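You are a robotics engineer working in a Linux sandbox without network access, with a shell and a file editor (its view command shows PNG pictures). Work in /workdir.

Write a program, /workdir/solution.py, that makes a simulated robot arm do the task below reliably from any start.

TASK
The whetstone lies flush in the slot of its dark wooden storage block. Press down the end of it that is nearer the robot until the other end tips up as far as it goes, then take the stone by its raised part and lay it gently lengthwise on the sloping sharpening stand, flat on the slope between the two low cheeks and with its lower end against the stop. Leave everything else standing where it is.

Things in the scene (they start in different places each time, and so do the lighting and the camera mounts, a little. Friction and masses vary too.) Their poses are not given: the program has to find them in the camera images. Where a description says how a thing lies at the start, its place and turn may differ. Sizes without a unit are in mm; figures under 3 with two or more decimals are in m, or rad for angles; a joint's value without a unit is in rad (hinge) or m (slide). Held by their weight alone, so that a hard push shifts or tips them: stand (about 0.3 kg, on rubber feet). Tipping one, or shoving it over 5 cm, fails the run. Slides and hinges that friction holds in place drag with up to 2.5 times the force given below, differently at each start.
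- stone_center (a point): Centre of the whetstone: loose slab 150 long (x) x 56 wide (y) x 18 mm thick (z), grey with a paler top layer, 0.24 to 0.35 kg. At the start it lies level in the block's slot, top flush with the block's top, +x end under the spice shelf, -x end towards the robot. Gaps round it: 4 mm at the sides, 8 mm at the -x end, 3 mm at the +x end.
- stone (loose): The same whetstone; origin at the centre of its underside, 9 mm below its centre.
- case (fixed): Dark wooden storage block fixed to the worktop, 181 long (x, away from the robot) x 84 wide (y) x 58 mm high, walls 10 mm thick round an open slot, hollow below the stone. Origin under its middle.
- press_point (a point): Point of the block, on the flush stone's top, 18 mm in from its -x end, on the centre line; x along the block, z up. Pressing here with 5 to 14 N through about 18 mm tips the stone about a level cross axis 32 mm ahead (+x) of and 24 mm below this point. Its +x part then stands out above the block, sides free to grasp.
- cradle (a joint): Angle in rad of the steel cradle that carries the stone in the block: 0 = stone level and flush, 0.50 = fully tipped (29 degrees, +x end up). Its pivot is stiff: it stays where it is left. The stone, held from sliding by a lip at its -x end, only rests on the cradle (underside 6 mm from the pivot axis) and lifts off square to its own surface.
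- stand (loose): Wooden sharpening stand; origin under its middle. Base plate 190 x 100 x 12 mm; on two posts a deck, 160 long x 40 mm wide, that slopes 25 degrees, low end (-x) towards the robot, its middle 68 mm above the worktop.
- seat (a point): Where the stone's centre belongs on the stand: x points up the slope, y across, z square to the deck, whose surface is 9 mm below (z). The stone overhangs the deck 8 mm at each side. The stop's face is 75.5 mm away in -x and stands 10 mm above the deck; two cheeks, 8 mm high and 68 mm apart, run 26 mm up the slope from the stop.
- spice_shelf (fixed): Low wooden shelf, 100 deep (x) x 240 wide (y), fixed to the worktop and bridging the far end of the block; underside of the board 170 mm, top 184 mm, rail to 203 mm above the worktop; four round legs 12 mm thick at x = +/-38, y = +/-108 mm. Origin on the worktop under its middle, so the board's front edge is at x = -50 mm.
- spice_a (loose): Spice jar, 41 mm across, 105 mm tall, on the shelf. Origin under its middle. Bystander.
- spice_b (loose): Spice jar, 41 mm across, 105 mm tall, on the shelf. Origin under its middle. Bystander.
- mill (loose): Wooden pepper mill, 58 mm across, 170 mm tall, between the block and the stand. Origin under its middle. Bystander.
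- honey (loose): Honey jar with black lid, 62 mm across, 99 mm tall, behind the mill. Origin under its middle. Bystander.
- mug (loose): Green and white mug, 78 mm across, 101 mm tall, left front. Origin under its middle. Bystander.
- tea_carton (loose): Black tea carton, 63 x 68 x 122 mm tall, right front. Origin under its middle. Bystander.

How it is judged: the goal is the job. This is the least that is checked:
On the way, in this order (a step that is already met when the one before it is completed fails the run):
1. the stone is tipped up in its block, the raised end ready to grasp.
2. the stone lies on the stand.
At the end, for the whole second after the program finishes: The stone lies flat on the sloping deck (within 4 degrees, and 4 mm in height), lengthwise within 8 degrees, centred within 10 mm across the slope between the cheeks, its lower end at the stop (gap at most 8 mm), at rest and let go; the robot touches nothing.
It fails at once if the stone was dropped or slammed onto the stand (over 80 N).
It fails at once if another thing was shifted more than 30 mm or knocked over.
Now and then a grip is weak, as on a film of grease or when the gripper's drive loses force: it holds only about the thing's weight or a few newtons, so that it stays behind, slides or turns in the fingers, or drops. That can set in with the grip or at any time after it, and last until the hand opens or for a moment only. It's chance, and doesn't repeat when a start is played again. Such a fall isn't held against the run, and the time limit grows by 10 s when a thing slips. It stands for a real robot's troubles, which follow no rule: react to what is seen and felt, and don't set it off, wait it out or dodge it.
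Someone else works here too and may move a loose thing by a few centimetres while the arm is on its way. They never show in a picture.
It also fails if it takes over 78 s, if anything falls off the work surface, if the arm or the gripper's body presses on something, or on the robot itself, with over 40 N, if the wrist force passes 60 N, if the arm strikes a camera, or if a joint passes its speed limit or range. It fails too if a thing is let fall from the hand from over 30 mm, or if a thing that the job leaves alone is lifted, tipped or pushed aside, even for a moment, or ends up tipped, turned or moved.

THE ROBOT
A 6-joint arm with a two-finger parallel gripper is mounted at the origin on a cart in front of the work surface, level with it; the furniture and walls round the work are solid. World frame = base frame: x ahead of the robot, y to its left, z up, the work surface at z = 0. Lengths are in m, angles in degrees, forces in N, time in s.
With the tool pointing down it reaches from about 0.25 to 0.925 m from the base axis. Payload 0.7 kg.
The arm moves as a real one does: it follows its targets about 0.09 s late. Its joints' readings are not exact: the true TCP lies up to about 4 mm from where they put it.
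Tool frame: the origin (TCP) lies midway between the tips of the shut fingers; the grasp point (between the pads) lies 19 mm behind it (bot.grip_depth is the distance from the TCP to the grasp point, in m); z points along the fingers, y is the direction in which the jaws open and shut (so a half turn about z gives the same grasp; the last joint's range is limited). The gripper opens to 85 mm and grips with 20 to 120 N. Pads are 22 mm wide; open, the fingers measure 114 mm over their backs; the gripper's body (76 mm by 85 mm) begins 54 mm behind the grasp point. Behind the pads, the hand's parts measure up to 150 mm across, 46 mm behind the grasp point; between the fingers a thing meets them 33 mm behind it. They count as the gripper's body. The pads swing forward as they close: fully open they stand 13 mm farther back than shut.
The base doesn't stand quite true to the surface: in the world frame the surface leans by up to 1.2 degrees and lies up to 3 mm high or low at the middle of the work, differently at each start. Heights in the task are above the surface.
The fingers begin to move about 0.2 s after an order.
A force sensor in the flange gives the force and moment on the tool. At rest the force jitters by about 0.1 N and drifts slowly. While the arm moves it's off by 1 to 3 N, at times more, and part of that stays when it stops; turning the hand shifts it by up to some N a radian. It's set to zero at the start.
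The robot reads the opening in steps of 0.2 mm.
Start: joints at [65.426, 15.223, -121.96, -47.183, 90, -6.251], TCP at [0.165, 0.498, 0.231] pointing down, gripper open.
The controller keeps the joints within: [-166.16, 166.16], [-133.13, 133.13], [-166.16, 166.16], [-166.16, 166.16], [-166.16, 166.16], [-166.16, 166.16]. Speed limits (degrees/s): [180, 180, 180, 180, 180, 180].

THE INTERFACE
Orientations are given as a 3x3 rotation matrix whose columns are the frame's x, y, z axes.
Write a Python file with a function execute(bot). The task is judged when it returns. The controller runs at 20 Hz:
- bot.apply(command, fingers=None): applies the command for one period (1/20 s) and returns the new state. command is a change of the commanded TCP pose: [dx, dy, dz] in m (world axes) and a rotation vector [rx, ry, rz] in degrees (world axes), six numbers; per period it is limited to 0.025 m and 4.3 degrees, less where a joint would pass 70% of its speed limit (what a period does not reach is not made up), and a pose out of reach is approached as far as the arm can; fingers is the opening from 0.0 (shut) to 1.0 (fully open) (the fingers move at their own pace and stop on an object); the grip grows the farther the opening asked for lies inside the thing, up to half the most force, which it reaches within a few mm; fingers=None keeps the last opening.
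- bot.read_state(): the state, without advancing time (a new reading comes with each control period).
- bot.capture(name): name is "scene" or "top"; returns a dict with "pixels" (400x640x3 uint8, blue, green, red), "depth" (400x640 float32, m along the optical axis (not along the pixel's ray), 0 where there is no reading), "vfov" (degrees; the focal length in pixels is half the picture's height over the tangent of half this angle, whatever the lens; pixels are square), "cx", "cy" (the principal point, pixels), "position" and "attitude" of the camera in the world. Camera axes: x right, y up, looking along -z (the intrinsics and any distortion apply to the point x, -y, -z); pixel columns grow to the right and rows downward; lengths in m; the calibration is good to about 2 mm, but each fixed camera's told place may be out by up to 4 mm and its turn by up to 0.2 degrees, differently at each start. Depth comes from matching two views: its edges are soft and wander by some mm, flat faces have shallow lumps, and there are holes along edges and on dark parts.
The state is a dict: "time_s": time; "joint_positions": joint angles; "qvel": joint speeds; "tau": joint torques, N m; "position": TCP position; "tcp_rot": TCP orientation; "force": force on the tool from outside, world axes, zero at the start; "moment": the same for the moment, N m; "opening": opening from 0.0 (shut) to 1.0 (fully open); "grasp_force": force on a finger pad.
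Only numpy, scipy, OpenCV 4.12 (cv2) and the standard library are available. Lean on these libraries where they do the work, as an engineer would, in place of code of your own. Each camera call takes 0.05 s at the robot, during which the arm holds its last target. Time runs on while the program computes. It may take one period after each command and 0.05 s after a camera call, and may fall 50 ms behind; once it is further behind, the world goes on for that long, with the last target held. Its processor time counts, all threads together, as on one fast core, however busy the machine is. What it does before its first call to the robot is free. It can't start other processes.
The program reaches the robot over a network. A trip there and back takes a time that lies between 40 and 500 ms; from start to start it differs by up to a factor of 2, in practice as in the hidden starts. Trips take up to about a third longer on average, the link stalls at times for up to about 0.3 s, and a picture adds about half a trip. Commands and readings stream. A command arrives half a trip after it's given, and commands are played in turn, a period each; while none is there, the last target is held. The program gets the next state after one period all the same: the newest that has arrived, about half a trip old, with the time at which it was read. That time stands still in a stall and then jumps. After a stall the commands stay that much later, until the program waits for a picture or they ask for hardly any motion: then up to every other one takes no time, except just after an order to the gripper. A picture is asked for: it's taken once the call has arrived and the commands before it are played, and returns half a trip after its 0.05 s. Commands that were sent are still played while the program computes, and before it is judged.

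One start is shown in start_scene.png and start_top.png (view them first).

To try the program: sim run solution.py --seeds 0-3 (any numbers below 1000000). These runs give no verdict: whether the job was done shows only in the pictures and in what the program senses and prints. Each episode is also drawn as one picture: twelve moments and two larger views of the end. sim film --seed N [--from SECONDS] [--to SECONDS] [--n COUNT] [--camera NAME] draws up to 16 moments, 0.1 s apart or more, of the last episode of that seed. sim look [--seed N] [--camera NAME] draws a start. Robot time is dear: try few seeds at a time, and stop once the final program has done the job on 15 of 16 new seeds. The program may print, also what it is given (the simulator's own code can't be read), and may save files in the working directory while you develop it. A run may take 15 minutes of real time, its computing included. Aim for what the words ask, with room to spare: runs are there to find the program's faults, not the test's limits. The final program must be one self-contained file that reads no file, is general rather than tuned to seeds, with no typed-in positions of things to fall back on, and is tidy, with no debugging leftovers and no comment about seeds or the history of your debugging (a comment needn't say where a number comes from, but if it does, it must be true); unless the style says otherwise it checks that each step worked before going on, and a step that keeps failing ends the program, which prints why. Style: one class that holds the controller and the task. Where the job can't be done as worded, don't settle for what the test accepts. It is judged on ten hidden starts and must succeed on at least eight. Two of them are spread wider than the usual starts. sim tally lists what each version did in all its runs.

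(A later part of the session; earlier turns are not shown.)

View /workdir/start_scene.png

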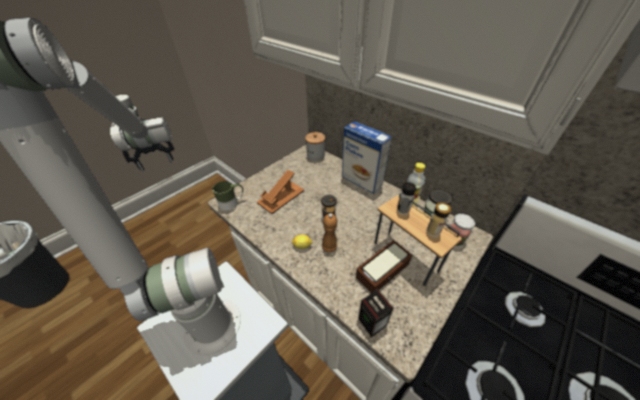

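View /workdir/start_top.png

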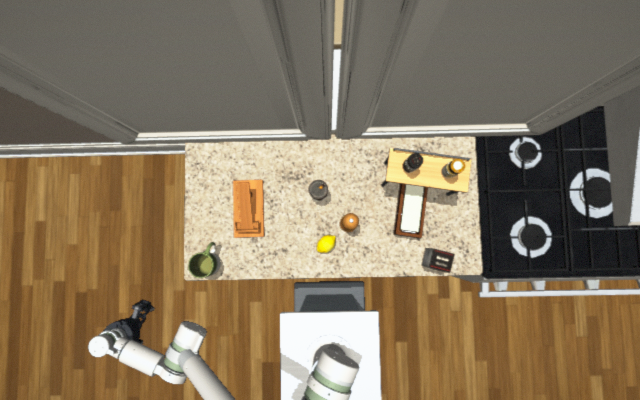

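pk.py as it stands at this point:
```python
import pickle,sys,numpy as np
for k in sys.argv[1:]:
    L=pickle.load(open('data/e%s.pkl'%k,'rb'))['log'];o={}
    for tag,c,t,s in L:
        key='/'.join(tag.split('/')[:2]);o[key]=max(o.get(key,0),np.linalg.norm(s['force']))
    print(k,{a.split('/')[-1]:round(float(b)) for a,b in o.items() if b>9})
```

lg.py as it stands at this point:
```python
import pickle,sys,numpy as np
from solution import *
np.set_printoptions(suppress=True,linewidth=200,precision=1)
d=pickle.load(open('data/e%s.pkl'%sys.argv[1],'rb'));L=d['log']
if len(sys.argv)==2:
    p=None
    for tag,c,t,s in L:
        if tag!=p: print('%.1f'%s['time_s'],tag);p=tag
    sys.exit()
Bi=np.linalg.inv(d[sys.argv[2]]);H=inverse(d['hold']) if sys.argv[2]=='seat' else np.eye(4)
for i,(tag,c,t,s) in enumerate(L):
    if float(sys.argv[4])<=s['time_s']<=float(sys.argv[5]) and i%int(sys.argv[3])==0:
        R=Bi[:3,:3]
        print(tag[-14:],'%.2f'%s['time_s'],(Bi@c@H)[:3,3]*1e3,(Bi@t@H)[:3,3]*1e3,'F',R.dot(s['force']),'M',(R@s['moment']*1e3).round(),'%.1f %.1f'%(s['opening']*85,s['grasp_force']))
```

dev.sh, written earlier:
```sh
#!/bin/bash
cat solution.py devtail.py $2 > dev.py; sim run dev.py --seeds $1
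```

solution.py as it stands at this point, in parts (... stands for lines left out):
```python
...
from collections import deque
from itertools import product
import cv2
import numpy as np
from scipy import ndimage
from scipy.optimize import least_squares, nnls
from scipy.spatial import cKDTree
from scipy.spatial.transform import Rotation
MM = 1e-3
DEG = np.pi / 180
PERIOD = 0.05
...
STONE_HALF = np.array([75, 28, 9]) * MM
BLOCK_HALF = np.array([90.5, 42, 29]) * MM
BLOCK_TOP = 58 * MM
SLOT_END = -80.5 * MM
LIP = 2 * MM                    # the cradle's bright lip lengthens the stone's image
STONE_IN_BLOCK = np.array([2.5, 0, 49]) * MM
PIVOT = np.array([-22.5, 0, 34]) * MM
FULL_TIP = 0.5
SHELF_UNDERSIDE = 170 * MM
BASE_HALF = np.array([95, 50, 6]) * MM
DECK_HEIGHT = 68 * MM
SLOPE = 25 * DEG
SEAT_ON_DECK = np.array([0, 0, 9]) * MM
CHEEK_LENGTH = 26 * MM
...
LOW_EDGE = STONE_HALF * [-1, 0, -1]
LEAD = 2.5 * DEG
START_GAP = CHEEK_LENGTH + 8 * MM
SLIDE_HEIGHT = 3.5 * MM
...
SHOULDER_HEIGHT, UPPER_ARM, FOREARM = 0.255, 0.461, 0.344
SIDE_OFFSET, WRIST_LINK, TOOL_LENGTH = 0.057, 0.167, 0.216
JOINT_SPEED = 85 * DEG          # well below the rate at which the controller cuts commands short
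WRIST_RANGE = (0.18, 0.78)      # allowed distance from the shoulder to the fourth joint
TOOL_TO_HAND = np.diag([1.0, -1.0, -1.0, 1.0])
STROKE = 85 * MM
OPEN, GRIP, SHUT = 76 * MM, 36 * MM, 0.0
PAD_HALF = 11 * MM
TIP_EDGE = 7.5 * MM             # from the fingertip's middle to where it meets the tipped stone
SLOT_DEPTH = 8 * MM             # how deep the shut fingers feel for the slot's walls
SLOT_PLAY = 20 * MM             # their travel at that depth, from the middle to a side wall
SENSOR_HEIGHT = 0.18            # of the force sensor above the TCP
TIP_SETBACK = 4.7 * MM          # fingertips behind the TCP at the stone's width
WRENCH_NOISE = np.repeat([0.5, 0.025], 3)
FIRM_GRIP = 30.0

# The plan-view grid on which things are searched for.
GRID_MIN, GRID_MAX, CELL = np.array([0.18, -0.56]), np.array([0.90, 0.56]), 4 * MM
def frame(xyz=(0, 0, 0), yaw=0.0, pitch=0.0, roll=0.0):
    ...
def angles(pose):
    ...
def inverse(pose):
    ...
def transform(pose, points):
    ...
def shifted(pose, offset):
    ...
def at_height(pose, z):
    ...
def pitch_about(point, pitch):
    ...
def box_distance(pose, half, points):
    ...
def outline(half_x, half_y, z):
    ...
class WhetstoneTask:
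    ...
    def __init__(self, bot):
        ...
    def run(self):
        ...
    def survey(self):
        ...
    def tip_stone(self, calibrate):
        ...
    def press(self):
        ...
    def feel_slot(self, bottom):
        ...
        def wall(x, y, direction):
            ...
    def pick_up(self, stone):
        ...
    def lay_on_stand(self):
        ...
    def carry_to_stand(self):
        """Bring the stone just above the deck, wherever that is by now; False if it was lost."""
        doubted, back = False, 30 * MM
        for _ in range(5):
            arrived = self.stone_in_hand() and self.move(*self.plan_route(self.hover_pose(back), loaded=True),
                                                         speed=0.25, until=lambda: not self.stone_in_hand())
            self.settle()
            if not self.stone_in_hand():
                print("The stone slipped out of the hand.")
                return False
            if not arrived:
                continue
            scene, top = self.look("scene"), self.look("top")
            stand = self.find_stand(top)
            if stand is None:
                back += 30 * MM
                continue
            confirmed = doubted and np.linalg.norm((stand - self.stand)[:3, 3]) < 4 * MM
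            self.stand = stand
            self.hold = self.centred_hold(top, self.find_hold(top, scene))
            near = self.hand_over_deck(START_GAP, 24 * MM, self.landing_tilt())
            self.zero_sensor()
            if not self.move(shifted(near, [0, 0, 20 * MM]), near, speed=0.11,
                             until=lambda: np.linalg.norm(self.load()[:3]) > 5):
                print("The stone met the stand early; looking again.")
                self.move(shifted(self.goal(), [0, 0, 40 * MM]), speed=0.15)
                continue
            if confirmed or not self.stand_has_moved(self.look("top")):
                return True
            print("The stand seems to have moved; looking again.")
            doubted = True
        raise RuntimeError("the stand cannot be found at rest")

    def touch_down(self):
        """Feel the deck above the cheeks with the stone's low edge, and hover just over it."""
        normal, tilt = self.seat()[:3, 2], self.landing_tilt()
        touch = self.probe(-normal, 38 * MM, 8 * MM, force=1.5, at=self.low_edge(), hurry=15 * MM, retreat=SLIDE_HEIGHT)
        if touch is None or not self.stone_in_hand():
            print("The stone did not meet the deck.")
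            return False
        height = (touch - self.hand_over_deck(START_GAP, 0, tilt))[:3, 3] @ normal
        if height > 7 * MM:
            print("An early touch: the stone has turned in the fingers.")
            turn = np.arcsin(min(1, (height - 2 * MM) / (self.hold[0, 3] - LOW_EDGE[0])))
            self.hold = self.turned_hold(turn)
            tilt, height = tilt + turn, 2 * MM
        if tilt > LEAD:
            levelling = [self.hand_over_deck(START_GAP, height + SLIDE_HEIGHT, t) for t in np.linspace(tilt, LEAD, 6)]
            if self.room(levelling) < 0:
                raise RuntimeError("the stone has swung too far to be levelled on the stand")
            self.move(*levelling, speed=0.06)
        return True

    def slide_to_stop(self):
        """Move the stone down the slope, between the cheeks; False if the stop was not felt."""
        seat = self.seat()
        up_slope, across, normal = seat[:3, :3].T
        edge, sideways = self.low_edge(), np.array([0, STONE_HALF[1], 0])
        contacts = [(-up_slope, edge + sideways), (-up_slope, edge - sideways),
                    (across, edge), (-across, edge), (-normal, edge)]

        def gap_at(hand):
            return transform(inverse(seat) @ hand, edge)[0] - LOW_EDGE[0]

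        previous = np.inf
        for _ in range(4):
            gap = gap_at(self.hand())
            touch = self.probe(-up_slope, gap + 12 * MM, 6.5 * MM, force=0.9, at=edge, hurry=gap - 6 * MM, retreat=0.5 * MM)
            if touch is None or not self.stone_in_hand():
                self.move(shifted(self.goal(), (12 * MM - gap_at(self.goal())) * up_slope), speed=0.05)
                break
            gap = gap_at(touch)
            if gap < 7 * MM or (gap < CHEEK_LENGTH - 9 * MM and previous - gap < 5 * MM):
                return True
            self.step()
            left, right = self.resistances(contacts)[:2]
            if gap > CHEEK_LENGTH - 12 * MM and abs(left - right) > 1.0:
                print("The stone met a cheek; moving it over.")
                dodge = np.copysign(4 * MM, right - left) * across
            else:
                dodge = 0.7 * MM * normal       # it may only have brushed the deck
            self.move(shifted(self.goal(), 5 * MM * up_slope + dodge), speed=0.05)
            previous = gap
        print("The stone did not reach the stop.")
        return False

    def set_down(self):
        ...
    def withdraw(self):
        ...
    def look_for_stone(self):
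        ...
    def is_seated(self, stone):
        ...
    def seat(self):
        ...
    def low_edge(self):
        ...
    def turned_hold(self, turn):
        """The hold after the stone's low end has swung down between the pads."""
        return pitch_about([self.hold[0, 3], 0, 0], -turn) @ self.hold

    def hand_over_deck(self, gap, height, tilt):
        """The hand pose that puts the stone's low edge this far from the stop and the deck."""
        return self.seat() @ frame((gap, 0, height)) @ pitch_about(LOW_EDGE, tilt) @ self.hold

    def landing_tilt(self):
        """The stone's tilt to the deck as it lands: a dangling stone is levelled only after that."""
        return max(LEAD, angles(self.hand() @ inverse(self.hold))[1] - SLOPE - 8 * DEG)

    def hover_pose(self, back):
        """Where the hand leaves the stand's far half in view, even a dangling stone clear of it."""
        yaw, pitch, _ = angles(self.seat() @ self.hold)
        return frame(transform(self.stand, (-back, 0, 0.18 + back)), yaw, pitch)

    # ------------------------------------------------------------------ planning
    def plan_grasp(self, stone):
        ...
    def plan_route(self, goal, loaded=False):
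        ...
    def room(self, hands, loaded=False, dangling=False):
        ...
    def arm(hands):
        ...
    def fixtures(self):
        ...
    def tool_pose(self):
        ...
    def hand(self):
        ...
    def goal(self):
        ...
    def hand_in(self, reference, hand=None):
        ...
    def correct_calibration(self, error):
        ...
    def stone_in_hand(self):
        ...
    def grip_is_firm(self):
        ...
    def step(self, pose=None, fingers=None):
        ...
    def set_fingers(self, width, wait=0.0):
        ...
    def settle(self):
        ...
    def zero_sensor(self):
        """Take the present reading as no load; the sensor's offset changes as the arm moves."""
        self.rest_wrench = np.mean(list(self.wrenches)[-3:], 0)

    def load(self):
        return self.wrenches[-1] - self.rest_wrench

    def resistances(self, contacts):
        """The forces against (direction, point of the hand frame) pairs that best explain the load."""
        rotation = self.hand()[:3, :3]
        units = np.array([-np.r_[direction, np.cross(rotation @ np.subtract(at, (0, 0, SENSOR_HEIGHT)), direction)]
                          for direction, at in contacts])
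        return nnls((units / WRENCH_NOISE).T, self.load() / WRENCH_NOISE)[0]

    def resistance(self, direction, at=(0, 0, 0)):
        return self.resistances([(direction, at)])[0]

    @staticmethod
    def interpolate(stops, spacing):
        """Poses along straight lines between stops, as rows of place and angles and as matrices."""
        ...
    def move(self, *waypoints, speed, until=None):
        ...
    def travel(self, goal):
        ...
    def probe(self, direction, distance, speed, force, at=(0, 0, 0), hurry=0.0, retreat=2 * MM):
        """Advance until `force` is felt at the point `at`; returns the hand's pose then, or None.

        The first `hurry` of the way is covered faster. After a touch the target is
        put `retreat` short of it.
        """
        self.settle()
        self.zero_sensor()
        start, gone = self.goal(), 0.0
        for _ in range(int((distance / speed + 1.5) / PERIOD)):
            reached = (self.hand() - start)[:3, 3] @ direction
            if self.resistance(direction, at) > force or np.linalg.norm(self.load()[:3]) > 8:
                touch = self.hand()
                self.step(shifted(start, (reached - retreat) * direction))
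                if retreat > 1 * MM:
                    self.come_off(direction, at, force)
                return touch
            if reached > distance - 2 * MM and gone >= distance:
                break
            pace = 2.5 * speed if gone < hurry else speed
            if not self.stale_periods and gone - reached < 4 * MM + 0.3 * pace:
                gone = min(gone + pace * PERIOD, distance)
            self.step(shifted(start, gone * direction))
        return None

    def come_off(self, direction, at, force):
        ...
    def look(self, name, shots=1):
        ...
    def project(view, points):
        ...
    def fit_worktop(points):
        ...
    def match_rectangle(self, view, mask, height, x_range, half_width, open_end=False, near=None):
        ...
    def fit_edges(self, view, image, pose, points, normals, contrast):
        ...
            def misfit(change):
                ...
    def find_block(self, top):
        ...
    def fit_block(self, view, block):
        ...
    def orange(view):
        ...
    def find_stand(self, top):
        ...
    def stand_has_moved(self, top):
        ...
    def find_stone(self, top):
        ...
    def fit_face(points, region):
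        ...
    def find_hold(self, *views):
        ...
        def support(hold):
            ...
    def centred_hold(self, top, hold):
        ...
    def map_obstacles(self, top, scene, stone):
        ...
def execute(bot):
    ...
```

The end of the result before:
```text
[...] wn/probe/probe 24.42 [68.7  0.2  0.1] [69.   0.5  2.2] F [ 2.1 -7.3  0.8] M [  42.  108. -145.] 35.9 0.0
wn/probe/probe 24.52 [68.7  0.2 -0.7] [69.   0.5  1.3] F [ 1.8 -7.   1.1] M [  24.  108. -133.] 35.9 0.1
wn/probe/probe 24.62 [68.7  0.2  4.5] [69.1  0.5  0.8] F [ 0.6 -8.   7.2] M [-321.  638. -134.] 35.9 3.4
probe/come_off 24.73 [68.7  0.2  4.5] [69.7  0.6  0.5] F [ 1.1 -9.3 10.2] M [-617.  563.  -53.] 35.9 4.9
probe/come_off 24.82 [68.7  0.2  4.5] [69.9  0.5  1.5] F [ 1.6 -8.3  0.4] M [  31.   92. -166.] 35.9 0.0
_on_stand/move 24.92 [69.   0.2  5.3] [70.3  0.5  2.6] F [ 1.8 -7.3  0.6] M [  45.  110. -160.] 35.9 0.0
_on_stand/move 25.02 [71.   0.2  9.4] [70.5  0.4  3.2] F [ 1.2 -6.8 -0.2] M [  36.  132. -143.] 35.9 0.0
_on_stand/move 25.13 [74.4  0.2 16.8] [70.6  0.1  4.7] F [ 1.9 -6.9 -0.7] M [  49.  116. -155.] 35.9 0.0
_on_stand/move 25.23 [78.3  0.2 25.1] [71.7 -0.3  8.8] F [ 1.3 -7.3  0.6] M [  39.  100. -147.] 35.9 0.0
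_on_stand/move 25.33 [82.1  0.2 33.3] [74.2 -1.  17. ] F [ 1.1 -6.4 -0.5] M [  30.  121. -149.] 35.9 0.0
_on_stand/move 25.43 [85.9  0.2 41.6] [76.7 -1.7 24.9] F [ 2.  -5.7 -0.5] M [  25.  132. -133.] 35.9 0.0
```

```bash
cd /workdir && cat > p.py <<'E'
exec(open('ed.py').read())
rep('''            near = self.hand_over_deck(START_GAP, 24 * MM, self.landing_tilt())
            self.zero_sensor()
            if not self.move(shifted(near, [0, 0, 20 * MM]), near, speed=0.11,
                             until=lambda: np.linalg.norm(self.load()[:3]) > 5):
                print("The stone met the stand early; looking again.")
''','''
            # A dangling stone lands as it hangs, and is levelled only after that.
            tilt = max(LEAD, angles(self.hand() @ inverse(self.hold))[1] - SLOPE - 8 * DEG)
            near = self.hand_over_deck(START_GAP, 24 * MM, tilt)
            self.zero_sensor()
            if not self.move(shifted(near, [0, 0, 20 * MM]), near, speed=0.11,
                             until=lambda: np.linalg.norm(self.load()[:3]) > 5 or not self.stone_in_hand()):
                print("The stone slipped or met the stand early; backing off.")
''')
span('''    def landing_tilt(self):''','''    def hover_pose''','')
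span('''    def touch_down(self):''','''    def slide_to_stop''','''    def touch_down(self):
        """Feel the deck above the cheeks with the stone's low edge, and hover just over it."""
        seat = self.seat()
        normal, hurry = seat[:3, 2], 15 * MM
        for _ in range(3):
            tilt = angles(inverse(seat) @ self.goal() @ inverse(self.hold))[1]
            touch = self.probe(-normal, 38 * MM, 8 * MM, force=1.5, at=self.low_edge(), hurry=hurry,
                               retreat=SLIDE_HEIGHT)
            if touch is None or not self.stone_in_hand():
                break
            height = (touch - self.hand_over_deck(START_GAP, 0, tilt))[:3, 3] @ normal
            if height > 7 * MM:
                print("An early touch: the stone has turned in the fingers.")
                turn = np.arcsin(min(1, (height - 2 * MM) / (self.hold[0, 3] - LOW_EDGE[0])))
                self.hold = self.turned_hold(turn)
                tilt, height = tilt + turn, 2 * MM
            if tilt < LEAD + 1 * DEG:
                return True
            levelling = [self.hand_over_deck(START_GAP, height + 8 * MM, t) for t in np.linspace(tilt, LEAD, 6)]
            if self.room(levelling) < 0:
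                raise RuntimeError("the stone has swung too far to be levelled on the stand")
            self.move(*levelling, speed=0.06)
            hurry = 0.0
        print("The stone did not come to lie over the deck.")
        return False

''')
save()
E
python3 p.py; ./dev.sh 30-31 inj.py
```

```text
seed 30: ran (44.87 s, 0.31 s of it while the program computed)
  peaks (forces smoothed over 0.04 s; joint_speed as a share of its limit): {'wrist_N': 26.92, 'joint_speed': 0.45}
  printed:
    LOG 16828
      stand (array([451.1, 116.8]), -11.1) t 0.0
      cal [ 0.  0. -6.] t 6.0
      cal [1.7 3.8 0. ] t 13.7
    Tipped the stone by 30 degrees.
      grasp [ 31.   0. -14.] [ 0. -8.  0.] room 1.25 stone [ 543. -182.   59.] [ 1. 29.  0.] t 14.3
      INJECT at 19.6 [ 538. -121.  240.]
      stand (array([450.7, 117.4]), -11.4) t 21.7
    The stone has shifted in the fingers.
      hold [27.8  0.   1.4] [180. -76. 180.]
      touch [22.8  0.3 21. ] [-0.53 -0.16  0.22 -0.    0.11  0.02] t 28.4
      touch [34.1  0.8  5.9] [ -0.91  -0.03 -13.21  -0.1   -2.29   0.01] t 31.7
      touch [25.5 -0.4  9.6] [ 0.7  -0.24  0.78  0.03 -0.03 -0.03] t 32.7
      touch [29.6  0.1  9.7] [ 0.56 -0.18  0.56  0.03 -0.02 -0.04] t 33.7
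      touch [23.1 -0.8 10.8] [ 1.39 -0.51  1.21  0.05 -0.04 -0.05] t 35.4
    The stone met a cheek; moving it over.
      touch [28.6 -2.2 11.9] [ 1.17 -0.23 -0.13 -0.01 -0.   -0.02] t 36.2
    The stone met a cheek; moving it over.
    The stone did not reach the stop.
      stand None t 38.3
      stand None t 39.6
      stand None t 40.8
      stand None t 41.9
      stand None t 43.0
    Stopped: the stand cannot be found at rest
seed 31: ran (29.22 s, 0.57 s of it while the program computed)
  peaks (forces smoothed over 0.04 s; joint_speed as a share of its limit): {'wrist_N': 35.2, 'joint_speed': 0.36}; upsets: ['stand was moved 18 mm at 20.2 s']
  printed:
    LOG 42378
      stand (array([ 465.4, -358.3]), -9.4) t 0.0
      cal [ 0.   0.  -3.4] t 4.5
      cal [-3.9  0.4  0. ] t 11.9
    Tipped the stone by 31 degrees.
      grasp [ 31.   0. -14.] [  0. -16.   0.] room 1.11 stone [548. 261.  59.] [-4. 29.  0.] t 12.4
      INJECT at 19.5 [ 513. -220.  244.]
      stand (array([ 466. , -340.2]), -9.4) t 20.5
    The stone has shifted in the fingers.
      hold [27.5  0.  -2.8] [180. -86. 180.]
      touch [ 5.8  0.6 63.4] [-0.1  -0.8  -0.55 -0.02  0.06  0.02] t 23.4
    An early touch: the stone has turned in the fingers.
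      touch [33.9  0.1 12.4] [-0.75 -0.48  0.52  0.    0.02 -0.03] t 26.6
    An early touch: the stone has turned in the fingers.
      touch [34.4  0.1 14.1] [ 0.51  0.55  0.12 -0.02  0.04 -0.06] t 27.8
    An early touch: the stone has turned in the fingers.
    Stopped: the stone has swung too far to be levelled on the stand
seed 30 drawn, picture: /workdir/pics/film_69_30.png
seed 31 drawn, picture: /workdir/pics/film_69_31.png
2 run
```

```bash
cd /workdir && cat > p.py <<'E'
exec(open('ed.py').read())
span('''    def touch_down(self):''','''    def slide_to_stop''','''    def touch_down(self):
        """Feel the deck above the cheeks with the stone's low edge, and hover just over it."""
        seat = self.seat()

        def feel_deck(hurry):
            touch = self.probe(-seat[:3, 2], 38 * MM, 8 * MM, force=1.5, at=self.low_edge(), hurry=hurry,
                               retreat=SLIDE_HEIGHT)
            if touch is None or not self.stone_in_hand():
                print("The stone did not meet the deck.")
                return None
            return transform(inverse(seat) @ touch, self.low_edge())[2] - LOW_EDGE[2]

        tilt = angles(inverse(seat) @ self.goal() @ inverse(self.hold))[1]
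        height = feel_deck(hurry=15 * MM)
        if height is None:
            return False
        if height > 7 * MM:
            print("An early touch: the stone has shifted in the fingers.")
            excess, height = height - 2 * MM, 2 * MM
            if tilt > 20 * DEG:
                self.hold = shifted(self.hold, [excess / np.sin(tilt), 0, 0])
            else:
                turn = np.arcsin(min(1, excess / (self.hold[0, 3] - LOW_EDGE[0])))
                self.hold, tilt = self.turned_hold(turn), tilt + turn
        if tilt < LEAD + 1 * DEG:
            return True
        levelling = [self.hand_over_deck(START_GAP, height + 8 * MM, t) for t in np.linspace(tilt, LEAD, 6)]
        if self.room(levelling) < 0:
            raise RuntimeError("the stone has swung too far to be levelled on the stand")
        self.move(*levelling, speed=0.06)
        return feel_deck(hurry=0.0) is not None

''')
rep("0.18 + back)), yaw, pitch)","0.18 + back)), yaw, max(pitch, -10 * DEG))")
span('''    def resistances(self, contacts):''','''    def resistance(self, direction''','''    def unit_loads(self, contacts):
        """The load, in units of the sensor's noise, from 1 N against each (direction, point of the hand frame)."""
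        rotation = self.hand()[:3, :3]
        return np.array([-np.r_[direction, np.cross(rotation @ np.subtract(at, (0, 0, SENSOR_HEIGHT)), direction)]
                         for direction, at in contacts]) / WRENCH_NOISE

    def resistances(self, contacts):
        """The forces at the contacts that best explain the load."""
        return nnls(self.unit_loads(contacts).T, self.load() / WRENCH_NOISE)[0]

''')
rep('''        start, gone = self.goal(), 0.0
''','''        force = max(force, 4 / np.linalg.norm(self.unit_loads([(direction, at)])))      # clear of the noise
        start, gone = self.goal(), 0.0
''')
save()
E
python3 p.py; ./dev.sh 30-31 inj.py
```

```text
seed 30: stopped at 53.92 s: the arm or the gripper's body pressed on something with over 40 N (arm wrist2 on cereal_c0) (53.92 s, 0.49 s of it while the program computed)
  peaks (forces smoothed over 0.04 s; joint_speed as a share of its limit): {'wrist_N': 26.92, 'joint_speed': 0.47}
  printed:
    LOG 34479
      stand (array([451.1, 116.8]), -11.1) t 0.0
      cal [ 0.  0. -6.] t 6.0
      cal [1.7 3.8 0. ] t 13.7
    Tipped the stone by 30 degrees.
      grasp [ 31.   0. -14.] [ 0. -8.  0.] room 1.25 stone [ 543. -182.   59.] [ 1. 29.  0.] t 14.3
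      INJECT at 19.6 [ 537. -115.  240.]
      stand (array([450.7, 117.3]), -11.4) t 21.7
    The stone has shifted in the fingers.
      hold [37.8  0.  -1.4] [180. -88. 180.]
      touch [12.3  0.2 47.3] [-0.71 -0.86  0.73 -0.01  0.13  0.02] t 26.1
      touch [33.8  0.4  3.5] [-0.31 -0.06  0.21 -0.02  0.04 -0.01] t 29.9
      probe none
    The stone did not reach the stop.
      stand (array([450.2, 117.8]), -11.2) t 37.9
      hold [37.8  0.  -1.4] [180. -88. 180.]
      touch [ 1.8  0.4 60.3] [-1.26  0.47 -0.78  0.    0.16 -0.03] t 41.2
      touch [33.8  0.3  3.2] [ 0.26  0.88  0.07 -0.02  0.05 -0.03] t 46.0
      probe none
    The stone did not reach the stop.
      release [11.8  0.2  4.9] [ 0.1  1.4 -0. ] t 52.4
    Stopped: there is no free way for the hand
seed 31: ran (36.62 s, 0.64 s of it while the program computed)
  peaks (forces smoothed over 0.04 s; joint_speed as a share of its limit): {'wrist_N': 35.2, 'joint_speed': 0.45}; upsets: ['stand was moved 18 mm at 20.2 s']
  printed:
    LOG 5232
      stand (array([ 465.4, -358.3]), -9.4) t 0.0
      cal [ 0.   0.  -3.4] t 4.5
      cal [-3.9  0.4  0. ] t 11.9
    Tipped the stone by 31 degrees.
      grasp [ 31.   0. -14.] [  0. -16.   0.] room 1.11 stone [548. 261.  59.] [-4. 29.  0.] t 12.4
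      INJECT at 19.5 [ 514. -218.  244.]
      stand (array([ 465.9, -340.3]), -9.4) t 20.5
    The stone has shifted in the fingers.
      hold [27.6  0.  -3.5] [180. -89. 180.]
      touch [ 3.1  0.5 65.7] [ 0.48 -0.31 -0.36 -0.01  0.02  0.01] t 23.3
    An early touch: the stone has shifted in the fingers.
      touch [33.7  0.2  8. ] [-0.09 -0.41  0.79  0.    0.05  0.  ] t 26.8
      touch [ 2.9  0.3 11.8] [ 4.35  0.01  0.73  0.02  0.14 -0.15] t 29.5
      release [ 3.5 -0.7  9.7] [-0.2  1.5 -0. ] t 30.4
      stand (array([ 465.2, -340.9]), -9.6) t 34.8
    The stone's low end is 0.4 mm from the stop and 1.4 mm aside, its middle -1.0 mm above the seat; yaw -0.4, pitch -1.3, roll 3.9 degrees.
    The stone lies on the stand.
seed 30 drawn, picture: /workdir/pics/film_71_30.png
seed 31 drawn, picture: /workdir/pics/film_71_31.png
2 run
```

```bash
cd /workdir && cp solution.py v_prev2.py && cat > p.py <<'E'
exec(open('ed.py').read())
rep("return pitch_about([self.hold[0, 3], 0, 0], -turn) @ self.hold","return self.hold @ pitch_about(PAD_CENTRE, -turn)")
rep("PAD_HALF = 11 * MM\n","PAD_HALF = 11 * MM\nPAD_CENTRE = np.array([0, 0, 14]) * MM\nMOST_LEAN = 20 * DEG            # of the fingers to a stone that has swung, once it is levelled\n")
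rep("tilt = max(LEAD, angles(self.hand() @ inverse(self.hold))[1] - SLOPE - 8 * DEG)","tilt = np.clip(angles(self.hand() @ inverse(self.hold))[1] - SLOPE - 8 * DEG, LEAD, 35 * DEG)")
span('''        if tilt < LEAD + 1 * DEG:''','''    def slide_to_stop''','''        if tilt < LEAD + 1 * DEG:
            return True
        self.level_stone(height, tilt)
        return feel_deck(hurry=0.0) is not None

    def level_stone(self, height, tilt):
        """Turn a swung stone about its low edge; bearing on the deck, it swings back between the pads."""
        swing = max(0, np.arctan2(-self.hold[2, 0], self.hold[0, 0]) - MOST_LEAN)
        steps, poses = 8, [self.hand_over_deck(START_GAP, height, tilt)]
        for remaining in np.linspace(tilt, LEAD, steps + 1)[1:]:
            self.hold = self.turned_hold(-swing / steps)
            poses.append(self.hand_over_deck(START_GAP, height, remaining))
        if self.room(poses) < 0:
            raise RuntimeError("there is no room to level the stone on the stand")
        self.move(*poses, speed=0.04)
        self.move(self.hand_over_deck(START_GAP, height + 6 * MM, LEAD), speed=0.05)

''')
save()
E
python3 p.py; ./dev.sh 30-31 inj.py
```

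```text
seed 30: ran (52.28 s, 0.46 s of it while the program computed)
  peaks (forces smoothed over 0.04 s; joint_speed as a share of its limit): {'wrist_N': 27.85, 'joint_speed': 0.46}
  printed:
    LOG 29104
      stand (array([451.1, 116.8]), -11.1) t 0.0
      cal [ 0.   0.  -5.9] t 6.1
      cal [1.7 3.9 0. ] t 14.1
    Tipped the stone by 30 degrees.
      grasp [ 31.   0. -14.] [ 0. -8.  0.] room 1.25 stone [ 543. -182.   59.] [ 1. 29.  0.] t 14.6
      INJECT at 19.9 [ 537. -115.  240.]
      stand (array([450.7, 117.4]), -11.4) t 22.1
    The stone has shifted in the fingers.
      hold [29.4  0.   2.2] [180. -82. 180.]
      touch [18.2  0.3 41.6] [ 0.04  0.29 -0.01 -0.02  0.09  0.01] t 26.6
      touch [32.2  0.1  9.4] [-1.22  0.8  -2.12  0.09  0.11 -0.14] t 31.6
      touch [34.3  0.3 13.3] [ 0.81 -0.68 -0.37 -0.1  -0.25  0.1 ] t 32.1
      touch [40.1  0.6 14.6] [ 1.01  0.31 -1.34 -0.06 -0.17  0.03] t 33.3
      touch [46.3  0.4 14.9] [ 1.13 -0.03 -0.28 -0.01 -0.24 -0.02] t 34.4
    The stone met a cheek; moving it over.
      touch [52.  -3.7 15.2] [ 1.23  0.14  0.76 -0.01 -0.17 -0.02] t 35.6
    The stone met a cheek; moving it over.
    The stone did not reach the stop.
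      stand (array([453.8, 116.6]), -11.4) t 37.9
    The stone has shifted in the fingers.
      hold [ 57.2   0.  -12.4] [  0. -26.   0.]
      touch [33.9  0.3 -0.8] [-1.06  0.4   0.66 -0.02  0.11  0.02] t 43.5
      touch [6.2 0.3 3.2] [ 2.63  0.18  0.08 -0.02 -0.46  0.12] t 45.8
      release [ 7.1  0.4 -2.7] [0. 1. 0.] t 47.1
      stand (array([452.1, 116.3]), -11.3) t 50.2
    The stone's low end is 1.0 mm from the stop and -1.2 mm aside, its middle -0.5 mm above the seat; yaw -0.1, pitch -0.6, roll -5.9 degrees.
    The stone lies on the stand.
seed 31: ran (42.53 s, 0.68 s of it while the program computed)
  peaks (forces smoothed over 0.04 s; joint_speed as a share of its limit): {'wrist_N': 35.2, 'joint_speed': 0.38}; upsets: ['stand was moved 18 mm at 20.2 s']
  printed:
    LOG 52892
      stand (array([ 465.4, -358.3]), -9.4) t 0.0
      cal [ 0.   0.  -3.4] t 4.5
      cal [-3.9  0.4  0. ] t 11.9
    Tipped the stone by 31 degrees.
      grasp [ 31.   0. -14.] [  0. -16.   0.] room 1.11 stone [548. 261.  59.] [-4. 29.  0.] t 12.4
      INJECT at 19.5 [ 513. -220.  244.]
      stand (array([ 466. , -340.2]), -9.4) t 20.5
    The stone has shifted in the fingers.
      hold [30.6  0.   0.2] [180. -89. 180.]
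      touch [15.4  0.4 48.5] [ 0.2   0.95  0.8   0.    0.16 -0.02] t 24.1
    An early touch: the stone has shifted in the fingers.
      touch [33.3  0.4  9.5] [-0.37  0.82 -1.52 -0.02 -0.05  0.  ] t 28.4
      touch [12.7  0.1 14.7] [ 2.81  0.53 -0.51  0.12 -0.45 -0.09] t 30.2
      touch [11.9  1.9 13.8] [ 2.72  0.87  0.68  0.17 -0.4  -0.13] t 31.7
      release [13.6  0.3  1.4] [ 0.  -4.2 -0. ] t 36.5
      stand (array([ 464.3, -341.2]), -9.7) t 40.7
    The stone's low end is 1.2 mm from the stop and 2.4 mm aside, its middle 0.1 mm above the seat; yaw -0.2, pitch -0.3, roll 2.4 degrees.
    The stone lies on the stand.
seed 30 drawn, picture: /workdir/pics/film_73_30.png
seed 31 drawn, picture: /workdir/pics/film_73_31.png
2 run
```

```bash
cd /workdir && python3 pk.py 29104 52892; python3 lg.py 29104 seat 3 26.4 33.5 | cut -c1-170
```

```text
29104 {'probe': 10, 'press': 26, 'feel_slot': 31, 'set_down': 14, 'set_fingers': 17}
52892 {'probe': 13, 'press': 36, 'feel_slot': 19, 'touch_down': 10}
probe/come_off 26.48 [  4.6   0.8 109.4] [  4.9   1.2 104.6] F [ 0.6  0.8 -0.1] M [-34. 157. -53.] 54.3 67.1
probe/come_off 26.62 [  4.6   0.8 109.4] [  5.3   1.  107. ] F [ 0.9  1.1 -3.7] M [ -71. -706.  -51.] 54.3 66.9
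vel_stone/move 26.77 [  4.6   0.8 107.1] [  5.5   0.9 108.1] F [ 1.1  0.5 -3.9] M [ -58. -777.  -56.] 54.3 66.9
vel_stone/move 26.93 [  4.7   0.8 102. ] [  5.7   0.9 108.5] F [ 0.4  0.1 -3.6] M [ -54. -795.  -53.] 54.3 66.9
vel_stone/move 27.08 [ 4.8  0.8 96.8] [  6.1   1.  104.5] F [2.4 0.7 3.2] M [  2. 790. -27.] 54.3 67.2
vel_stone/move 27.23 [ 5.   0.8 91.4] [  5.7   0.6 100.1] F [0.2 2.9 3.5] M [ 174. 1223. -440.] 54.3 67.3
vel_stone/move 27.38 [ 5.2  0.8 85.8] [ 5.6 -0.1 94.4] F [-0.1  2.4  4.7] M [ 284. 1514. -494.] 54.3 67.5
vel_stone/move 27.53 [ 5.4  0.8 80.2] [ 5.6 -0.3 88.8] F [0.  2.2 3.9] M [ 307. 1327. -475.] 54.3 67.8
vel_stone/move 27.68 [ 5.7  0.8 74.4] [ 5.6 -0.4 83.5] F [-1.9  1.   4.4] M [ 196. 1788. -380.] 54.3 68.0
vel_stone/move 27.83 [ 6.   0.8 68.6] [ 5.8 -0.5 77.4] F [-1.4  2.1  3.3] M [ 135. 1535. -227.] 54.3 68.2
vel_stone/move 27.98 [ 6.4  0.8 62.6] [ 6.2 -0.6 71.5] F [-0.9  0.7  3.7] M [ 209. 1483. -388.] 54.3 68.4
vel_stone/move 28.13 [ 6.8  0.8 56.5] [ 6.6 -0.6 65.5] F [-0.4  1.7  4.4] M [ 118. 1799. -215.] 54.3 68.5
vel_stone/move 28.27 [ 7.3  0.8 50.4] [ 7.  -0.6 60.1] F [-1.1  1.3  4.9] M [  89. 2042. -167.] 54.3 68.5
vel_stone/move 28.42 [ 7.8  0.8 44.2] [ 8.3 -0.8 55.3] F [-1.6  0.6  5.2] M [   5. 1865.  -52.] 54.3 68.3
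vel_stone/move 28.57 [ 8.4  0.8 37.9] [10.1 -0.6 50.3] F [-1.4  0.8  3.5] M [  29. 1738. -111.] 54.3 68.2
vel_stone/move 28.71 [ 9.   0.8 31.6] [11.  -0.5 44.4] F [-2.   0.5  3.1] M [  45. 1693.  -42.] 54.3 68.2
vel_stone/move 28.87 [ 9.6  0.8 25.3] [12.1 -0.5 37.8] F [0.2 1.1 4. ] M [  57. 1661. -153.] 54.3 68.1
vel_stone/move 29.03 [10.3  0.8 18.9] [13.3 -0.5 30.7] F [1.4 1.7 5.4] M [ 128. 1416. -201.] 54.3 68.0
vel_stone/move 29.17 [11.1  0.8 12.5] [14.4 -0.5 25. ] F [1.4 0.6 4.6] M [ -78. 1417.   27.] 54.3 67.8
vel_stone/move 29.32 [11.9  0.8  6.1] [15.6 -0.5 18.4] F [ 2.4 -0.1  4.3] M [-157. 1126.  111.] 54.3 67.6
vel_stone/move 29.48 [12.6  0.8  1. ] [16.6 -0.5 12.3] F [1.9 0.3 3.7] M [-130. 1125.   52.] 54.3 67.4
vel_stone/move 29.62 [12.8  0.8  0.1] [17.5 -0.5  6.1] F [ 4.3 -0.7  5.2] M [-77. 946. -43.] 54.3 67.3
vel_stone/move 29.77 [12.8  0.8  3.3] [17.6 -0.5  2.6] F [3.  0.8 5.4] M [ -45. 1111.   14.] 54.3 67.1
vel_stone/move 29.93 [12.8  0.8  5.7] [16.9 -0.4  2.6] F [2.8 0.3 4.3] M [  55.  960. -104.] 54.3 67.1
e/probe/settle 30.07 [12.8  0.8  5.7] [15.6 -0.3  4.9] F [3.  0.8 2.1] M [-26. 701. -77.] 54.3 66.9
e/probe/settle 30.23 [12.8  0.8  5.7] [14.1  0.3  5.9] F [2.1 0.7 1.3] M [-100.  584.   20.] 54.3 66.7
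wn/probe/probe 30.38 [12.8  0.8  4.5] [13.4  0.8  6.1] F [2.2 0.2 1.2] M [-132.  582.   51.] 54.3 66.7
wn/probe/probe 30.52 [12.8  0.8  3.3] [13.3  0.9  6.1] F [ 2.2 -0.4  1.1] M [-215.  595.   95.] 54.3 66.6
wn/probe/probe 30.68 [12.8  0.8  2.1] [13.2  0.9  6. ] F [2.2 0.6 1.3] M [-65. 578. -17.] 54.3 66.6
wn/probe/probe 30.82 [12.8  0.8  0.9] [12.5  1.   4.4] F [2.7 0.  2.5] M [ -4. 725. -85.] 54.3 66.8
wn/probe/probe 30.98 [12.8  0.8 -0.3] [11.5  0.9  2.6] F [3.5 1.6 3.8] M [  23.  905. -115.] 54.3 66.9
probe/come_off 31.12 [12.8  0.8  6.1] [11.4  1.   1. ] F [ 3.2 -0.8  4. ] M [-297. 1029.  243.] 54.3 67.0
probe/come_off 31.27 [12.8  0.8  6.1] [12.3  1.   3.3] F [-1.5  1.   1.5] M [ -50. 1211.  -39.] 54.3 66.7
probe/come_off 31.43 [12.8  0.8  6.1] [13.5  1.1  4.9] F [-0.3  0.9  0.1] M [-60. 934. -44.] 54.3 66.6
probe/come_off 31.58 [12.8  0.8  6.1] [13.9  1.2  5.5] F [ 0.4  0.9 -0.2] M [-40. 803. -83.] 54.3 66.6
e/probe/settle 31.73 [12.8  0.8  6.1] [13.8  1.1  6.1] F [ 0.9  1.1 -0.8] M [  64.  632. -166.] 54.3 66.5
op/probe/probe 31.88 [12.   0.8  6.1] [13.7  1.1  6.3] F [ 0.5  1.4 -0.9] M [ 103.  535. -207.] 54.3 66.4
op/probe/probe 32.03 [9.5 0.8 6.1] [13.6  1.1  6.4] F [ 1.3  1.  -1.1] M [-18. 363. -94.] 54.3 66.5
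e_to_stop/move 32.17 [14.4  0.8  6.1] [10.7  0.9  6.8] F [ 1.9  0.1 -1.2] M [-23. 326. -76.] 54.3 66.5
e_to_stop/move 32.33 [17.1  0.8  6.5] [10.3  1.   6.7] F [ 0.6  0.7 -1. ] M [-32. 514. -79.] 54.3 66.4
e_to_stop/move 32.48 [19.1  0.8  6.8] [13.   1.7  6.7] F [-0.6 -0.4 -0.9] M [-33. 520. -32.] 54.3 66.3
e/probe/settle 32.62 [19.1  0.8  6.8] [16.9  2.7  7.3] F [ 0.4  0.4 -1.3] M [-15. 428. -80.] 54.3 66.3
e/probe/settle 32.77 [19.1  0.8  6.8] [18.6  2.2  7.4] F [ 0.   1.  -1.2] M [  52.  419. -134.] 54.3 66.3
op/probe/probe 32.92 [16.7  0.8  6.8] [19.   1.6  7.2] F [ 0.4  1.3 -1.5] M [  83.  447. -179.] 54.3 66.3
op/probe/probe 33.06 [14.2  0.8  6.8] [19.1  1.4  7.2] F [ 0.6  1.4 -0.9] M [ 102.  443. -189.] 54.3 66.3
op/probe/probe 33.22 [11.8  0.8  6.8] [19.4  1.4  7.7] F [ 1.7  1.8 -1.3] M [   3.  264. -108.] 54.3 66.4
e_to_stop/move 33.37 [20.3  0.8  6.8] [16.6  0.6  8.3] F [ 1.3  0.4 -2.9] M [ -38.  220. -109.] 54.3 66.4
```

```bash
cd /workdir && cat > p.py <<'E'
exec(open('ed.py').read())
span('''    def touch_down(self):''','''    def slide_to_stop''','''    def touch_down(self):
        """Feel the deck above the cheeks with the stone's low edge, and hover just over it."""
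        seat = self.seat()
        for attempt in range(3):
            tilt = angles(inverse(seat) @ self.goal() @ inverse(self.hold))[1]
            clearance = transform(inverse(seat) @ self.goal(), self.low_edge())[2] - LOW_EDGE[2]
            touch = self.probe(-seat[:3, 2], clearance + 14 * MM, 8 * MM, force=1.5, at=self.low_edge(),
                               hurry=clearance - 9 * MM, retreat=SLIDE_HEIGHT)
            if touch is None or not self.stone_in_hand():
                break
            height = transform(inverse(seat) @ touch, self.low_edge())[2] - LOW_EDGE[2]
            if height > 7 * MM and attempt < 2:
                print("An early touch: the stone has shifted in the fingers.")
                excess, height = height - 2 * MM, 2 * MM
                if tilt > 20 * DEG:
                    self.hold = shifted(self.hold, [excess / np.sin(tilt), 0, 0])
                else:
                    turn = np.arcsin(min(1, excess / (self.hold[0, 3] - LOW_EDGE[0])))
                    self.hold, tilt = self.turned_hold(turn), tilt + turn
            if tilt < LEAD + 1 * DEG:
                return True
            self.level_stone(height, tilt)
        print("The stone did not meet the deck.")
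        return False

    def level_stone(self, height, tilt):
        """Turn the stone about its low edge; if it has swung far, the deck turns it back between the pads."""
        lean = np.arctan2(-self.hold[2, 0], self.hold[0, 0])
        swing = lean - 15 * DEG if lean > 35 * DEG else 0.0
        steps, poses = 8, [self.hand_over_deck(START_GAP, height, tilt)]
        for remaining in np.linspace(tilt, LEAD, steps + 1)[1:]:
            self.hold = self.turned_hold(-swing / steps)
            poses.append(self.hand_over_deck(START_GAP, height, remaining))
        if self.room(poses) < 0:
            raise RuntimeError("there is no room to level the stone on the stand")
        self.move(*poses, speed=0.05)
        self.move(self.hand_over_deck(START_GAP, height + (24 if swing else 8) * MM, LEAD), speed=0.08)

''')
rep("MOST_LEAN = 20 * DEG            # of the fingers to a stone that has swung, once it is levelled\n","")
save()
E
python3 p.py; ./dev.sh 30-31 inj.py
```

```text
seed 30: ran (59.86 s, 0.49 s of it while the program computed)
  peaks (forces smoothed over 0.04 s; joint_speed as a share of its limit): {'wrist_N': 26.4, 'joint_speed': 0.46}
  printed:
    LOG 32829
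      stand (array([451.1, 116.8]), -11.1) t 0.0
      cal [ 0.  0. -6.] t 6.0
      cal [1.7 3.7 0. ] t 13.7
    Tipped the stone by 30 degrees.
      grasp [ 31.   0. -14.] [ 0. -8.  0.] room 1.25 stone [ 543. -182.   59.] [ 1. 29.  0.] t 14.3
      INJECT at 19.6 [ 538. -123.  240.]
      stand (array([450.5, 117.4]), -11.4) t 21.2
    The stone has shifted in the fingers.
      hold [29.4  0.   2.2] [180. -82. 180.]
      touch [18.2  0.3 41.2] [-0.53 -0.21  0.19 -0.01  0.13  0.04] t 25.7
      touch [33.2  1.1 15.3] [ 0.24 -0.29 -0.03  0.02  0.05 -0.02] t 30.5
    An early touch: the stone has shifted in the fingers.
      touch [33.4  0.2  3.7] [-0.32 -0.53 -0.58 -0.01  0.07 -0.  ] t 33.4
      touch [30.9 -0.8  8.3] [ 2.4   0.16  1.19 -0.13 -0.4   0.21] t 34.1
    The stone met a cheek; moving it over.
      touch [28.4  4.6  8.8] [ 4.96  0.02  1.68 -0.04 -0.5   0.03] t 35.7
      touch [23.5  4.   8.5] [ 5.77 -0.39  0.17 -0.08 -0.47 -0.02] t 37.4
    The stone met a cheek; moving it over.
      touch [29.5  0.4  8.9] [ 0.75  0.1   0.52 -0.02 -0.2   0.04] t 38.7
    The stone did not reach the stop.
      stand (array([442.6, 119.7]), -12.1) t 41.1
      hold [ 38.5   0.  -12.9] [  0. -20.   0.]
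      touch [33.9  0.3  4.1] [ 0.17 -0.21 -0.6  -0.06  0.1  -0.02] t 45.9
      touch [27.4  0.3  9.3] [ 3.38 -0.37  0.27 -0.04 -0.56  0.15] t 46.9
    The stone met a cheek; moving it over.
      touch [24.4  4.7  8.7] [ 3.57 -0.07  0.63 -0.01 -0.64  0.07] t 48.6
    The stone met a cheek; moving it over.
      touch [30.   7.9  7.9] [ 1.81 -1.79  0.01 -0.22 -0.31  0.16] t 49.7
      touch [23.3  7.8  8.8] [ 5.12  0.23  0.66 -0.11 -0.55 -0.  ] t 51.5
    The stone met a cheek; moving it over.
    The stone did not reach the stop.
      release [29.4  4.2  1.7] [ 0. -1. -0.] t 54.7
      stand (array([436.1, 124.1]), -13.0) t 57.9
    The stone's low end is 1.5 mm from the stop and -1.9 mm aside, its middle -0.6 mm above the seat; yaw 0.4, pitch 0.9, roll -6.0 degrees.
    The stone lies on the stand.
seed 31: ran (58.35 s, 0.72 s of it while the program computed)
  peaks (forces smoothed over 0.04 s; joint_speed as a share of its limit): {'wrist_N': 35.26, 'joint_speed': 0.38}; upsets: ['stand was moved 18 mm at 20.1 s']
  printed:
    LOG 43554
      stand (array([ 465.4, -358.3]), -9.4) t 0.0
      cal [ 0.   0.  -3.4] t 4.5
      cal [-3.9  0.3  0. ] t 11.8
    Tipped the stone by 31 degrees.
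      grasp [ 31.   0. -14.] [  0. -16.   0.] room 1.11 stone [548. 261.  59.] [-4. 29.  0.] t 12.4
      INJECT at 19.4 [ 513. -220.  244.]
      stand (array([ 465.8, -340.3]), -9.4) t 20.4
    The stone has shifted in the fingers.
      hold [30.6  0.   0.2] [180. -89. 180.]
      touch [15.4  0.4 48.4] [ 0.19  0.46  0.52  0.01  0.09 -0.01] t 24.0
      touch [33.6 -0.  17.5] [-0.66 -0.35  0.52  0.   -0.04  0.02] t 28.4
    An early touch: the stone has shifted in the fingers.
      touch [33.8  0.3  3. ] [ 0.45  0.31  0.12  0.01  0.01 -0.  ] t 31.4
      touch [23.7  0.3  7.5] [ 3.04  0.18 -0.19  0.17 -0.51 -0.11] t 32.5
    The stone met a cheek; moving it over.
      touch [22.2  5.6  7.1] [ 4.04  0.85  1.02  0.15 -0.46 -0.14] t 34.0
    The stone met a cheek; moving it over.
      touch [26.5  8.7  7.1] [ 1.42 -1.18 -1.11 -0.09 -0.18  0.05] t 35.2
    The stone met a cheek; moving it over.
      touch [20.3  4.1  7.7] [ 4.69  0.8   0.91  0.08 -0.45 -0.16] t 36.9
    The stone met a cheek; moving it over.
    The stone did not reach the stop.
      stand (array([ 462.6, -337.9]), -10.0) t 39.0
      hold [ 39.5   0.  -13.1] [  0. -21.   0.]
      touch [33.9  0.3  4.1] [ 0.19 -0.03 -0.28  0.   -0.   -0.  ] t 43.6
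      touch [21.5  0.2  9. ] [ 2.93  0.89  1.42  0.16 -0.51 -0.15] t 44.9
    The stone met a cheek; moving it over.
      touch [20.5  6.   8.1] [ 3.17  0.84  0.4   0.17 -0.41 -0.16] t 46.2
    The stone met a cheek; moving it over.
      touch [25.   8.2  7.4] [ 2.92 -0.98  0.13 -0.09 -0.19  0.03] t 47.4
    The stone met a cheek; moving it over.
      touch [18.9  4.   9.3] [ 3.5   0.11  0.96  0.1  -0.46 -0.14] t 49.0
    The stone met a cheek; moving it over.
    The stone did not reach the stop.
      release [25.3  0.2 -0.7] [-0.  -1.2 -0.1] t 52.1
      stand (array([ 458.8, -336.1]), -11.1) t 56.3
    The stone's low end is 0.1 mm from the stop and -0.1 mm aside, its middle -0.8 mm above the seat; yaw -0.3, pitch -1.9, roll 2.7 degrees.
    The stone lies on the stand.
seed 30 drawn, picture: /workdir/pics/film_75_30.png
seed 31 drawn, picture: /workdir/pics/film_75_31.png
2 run
```

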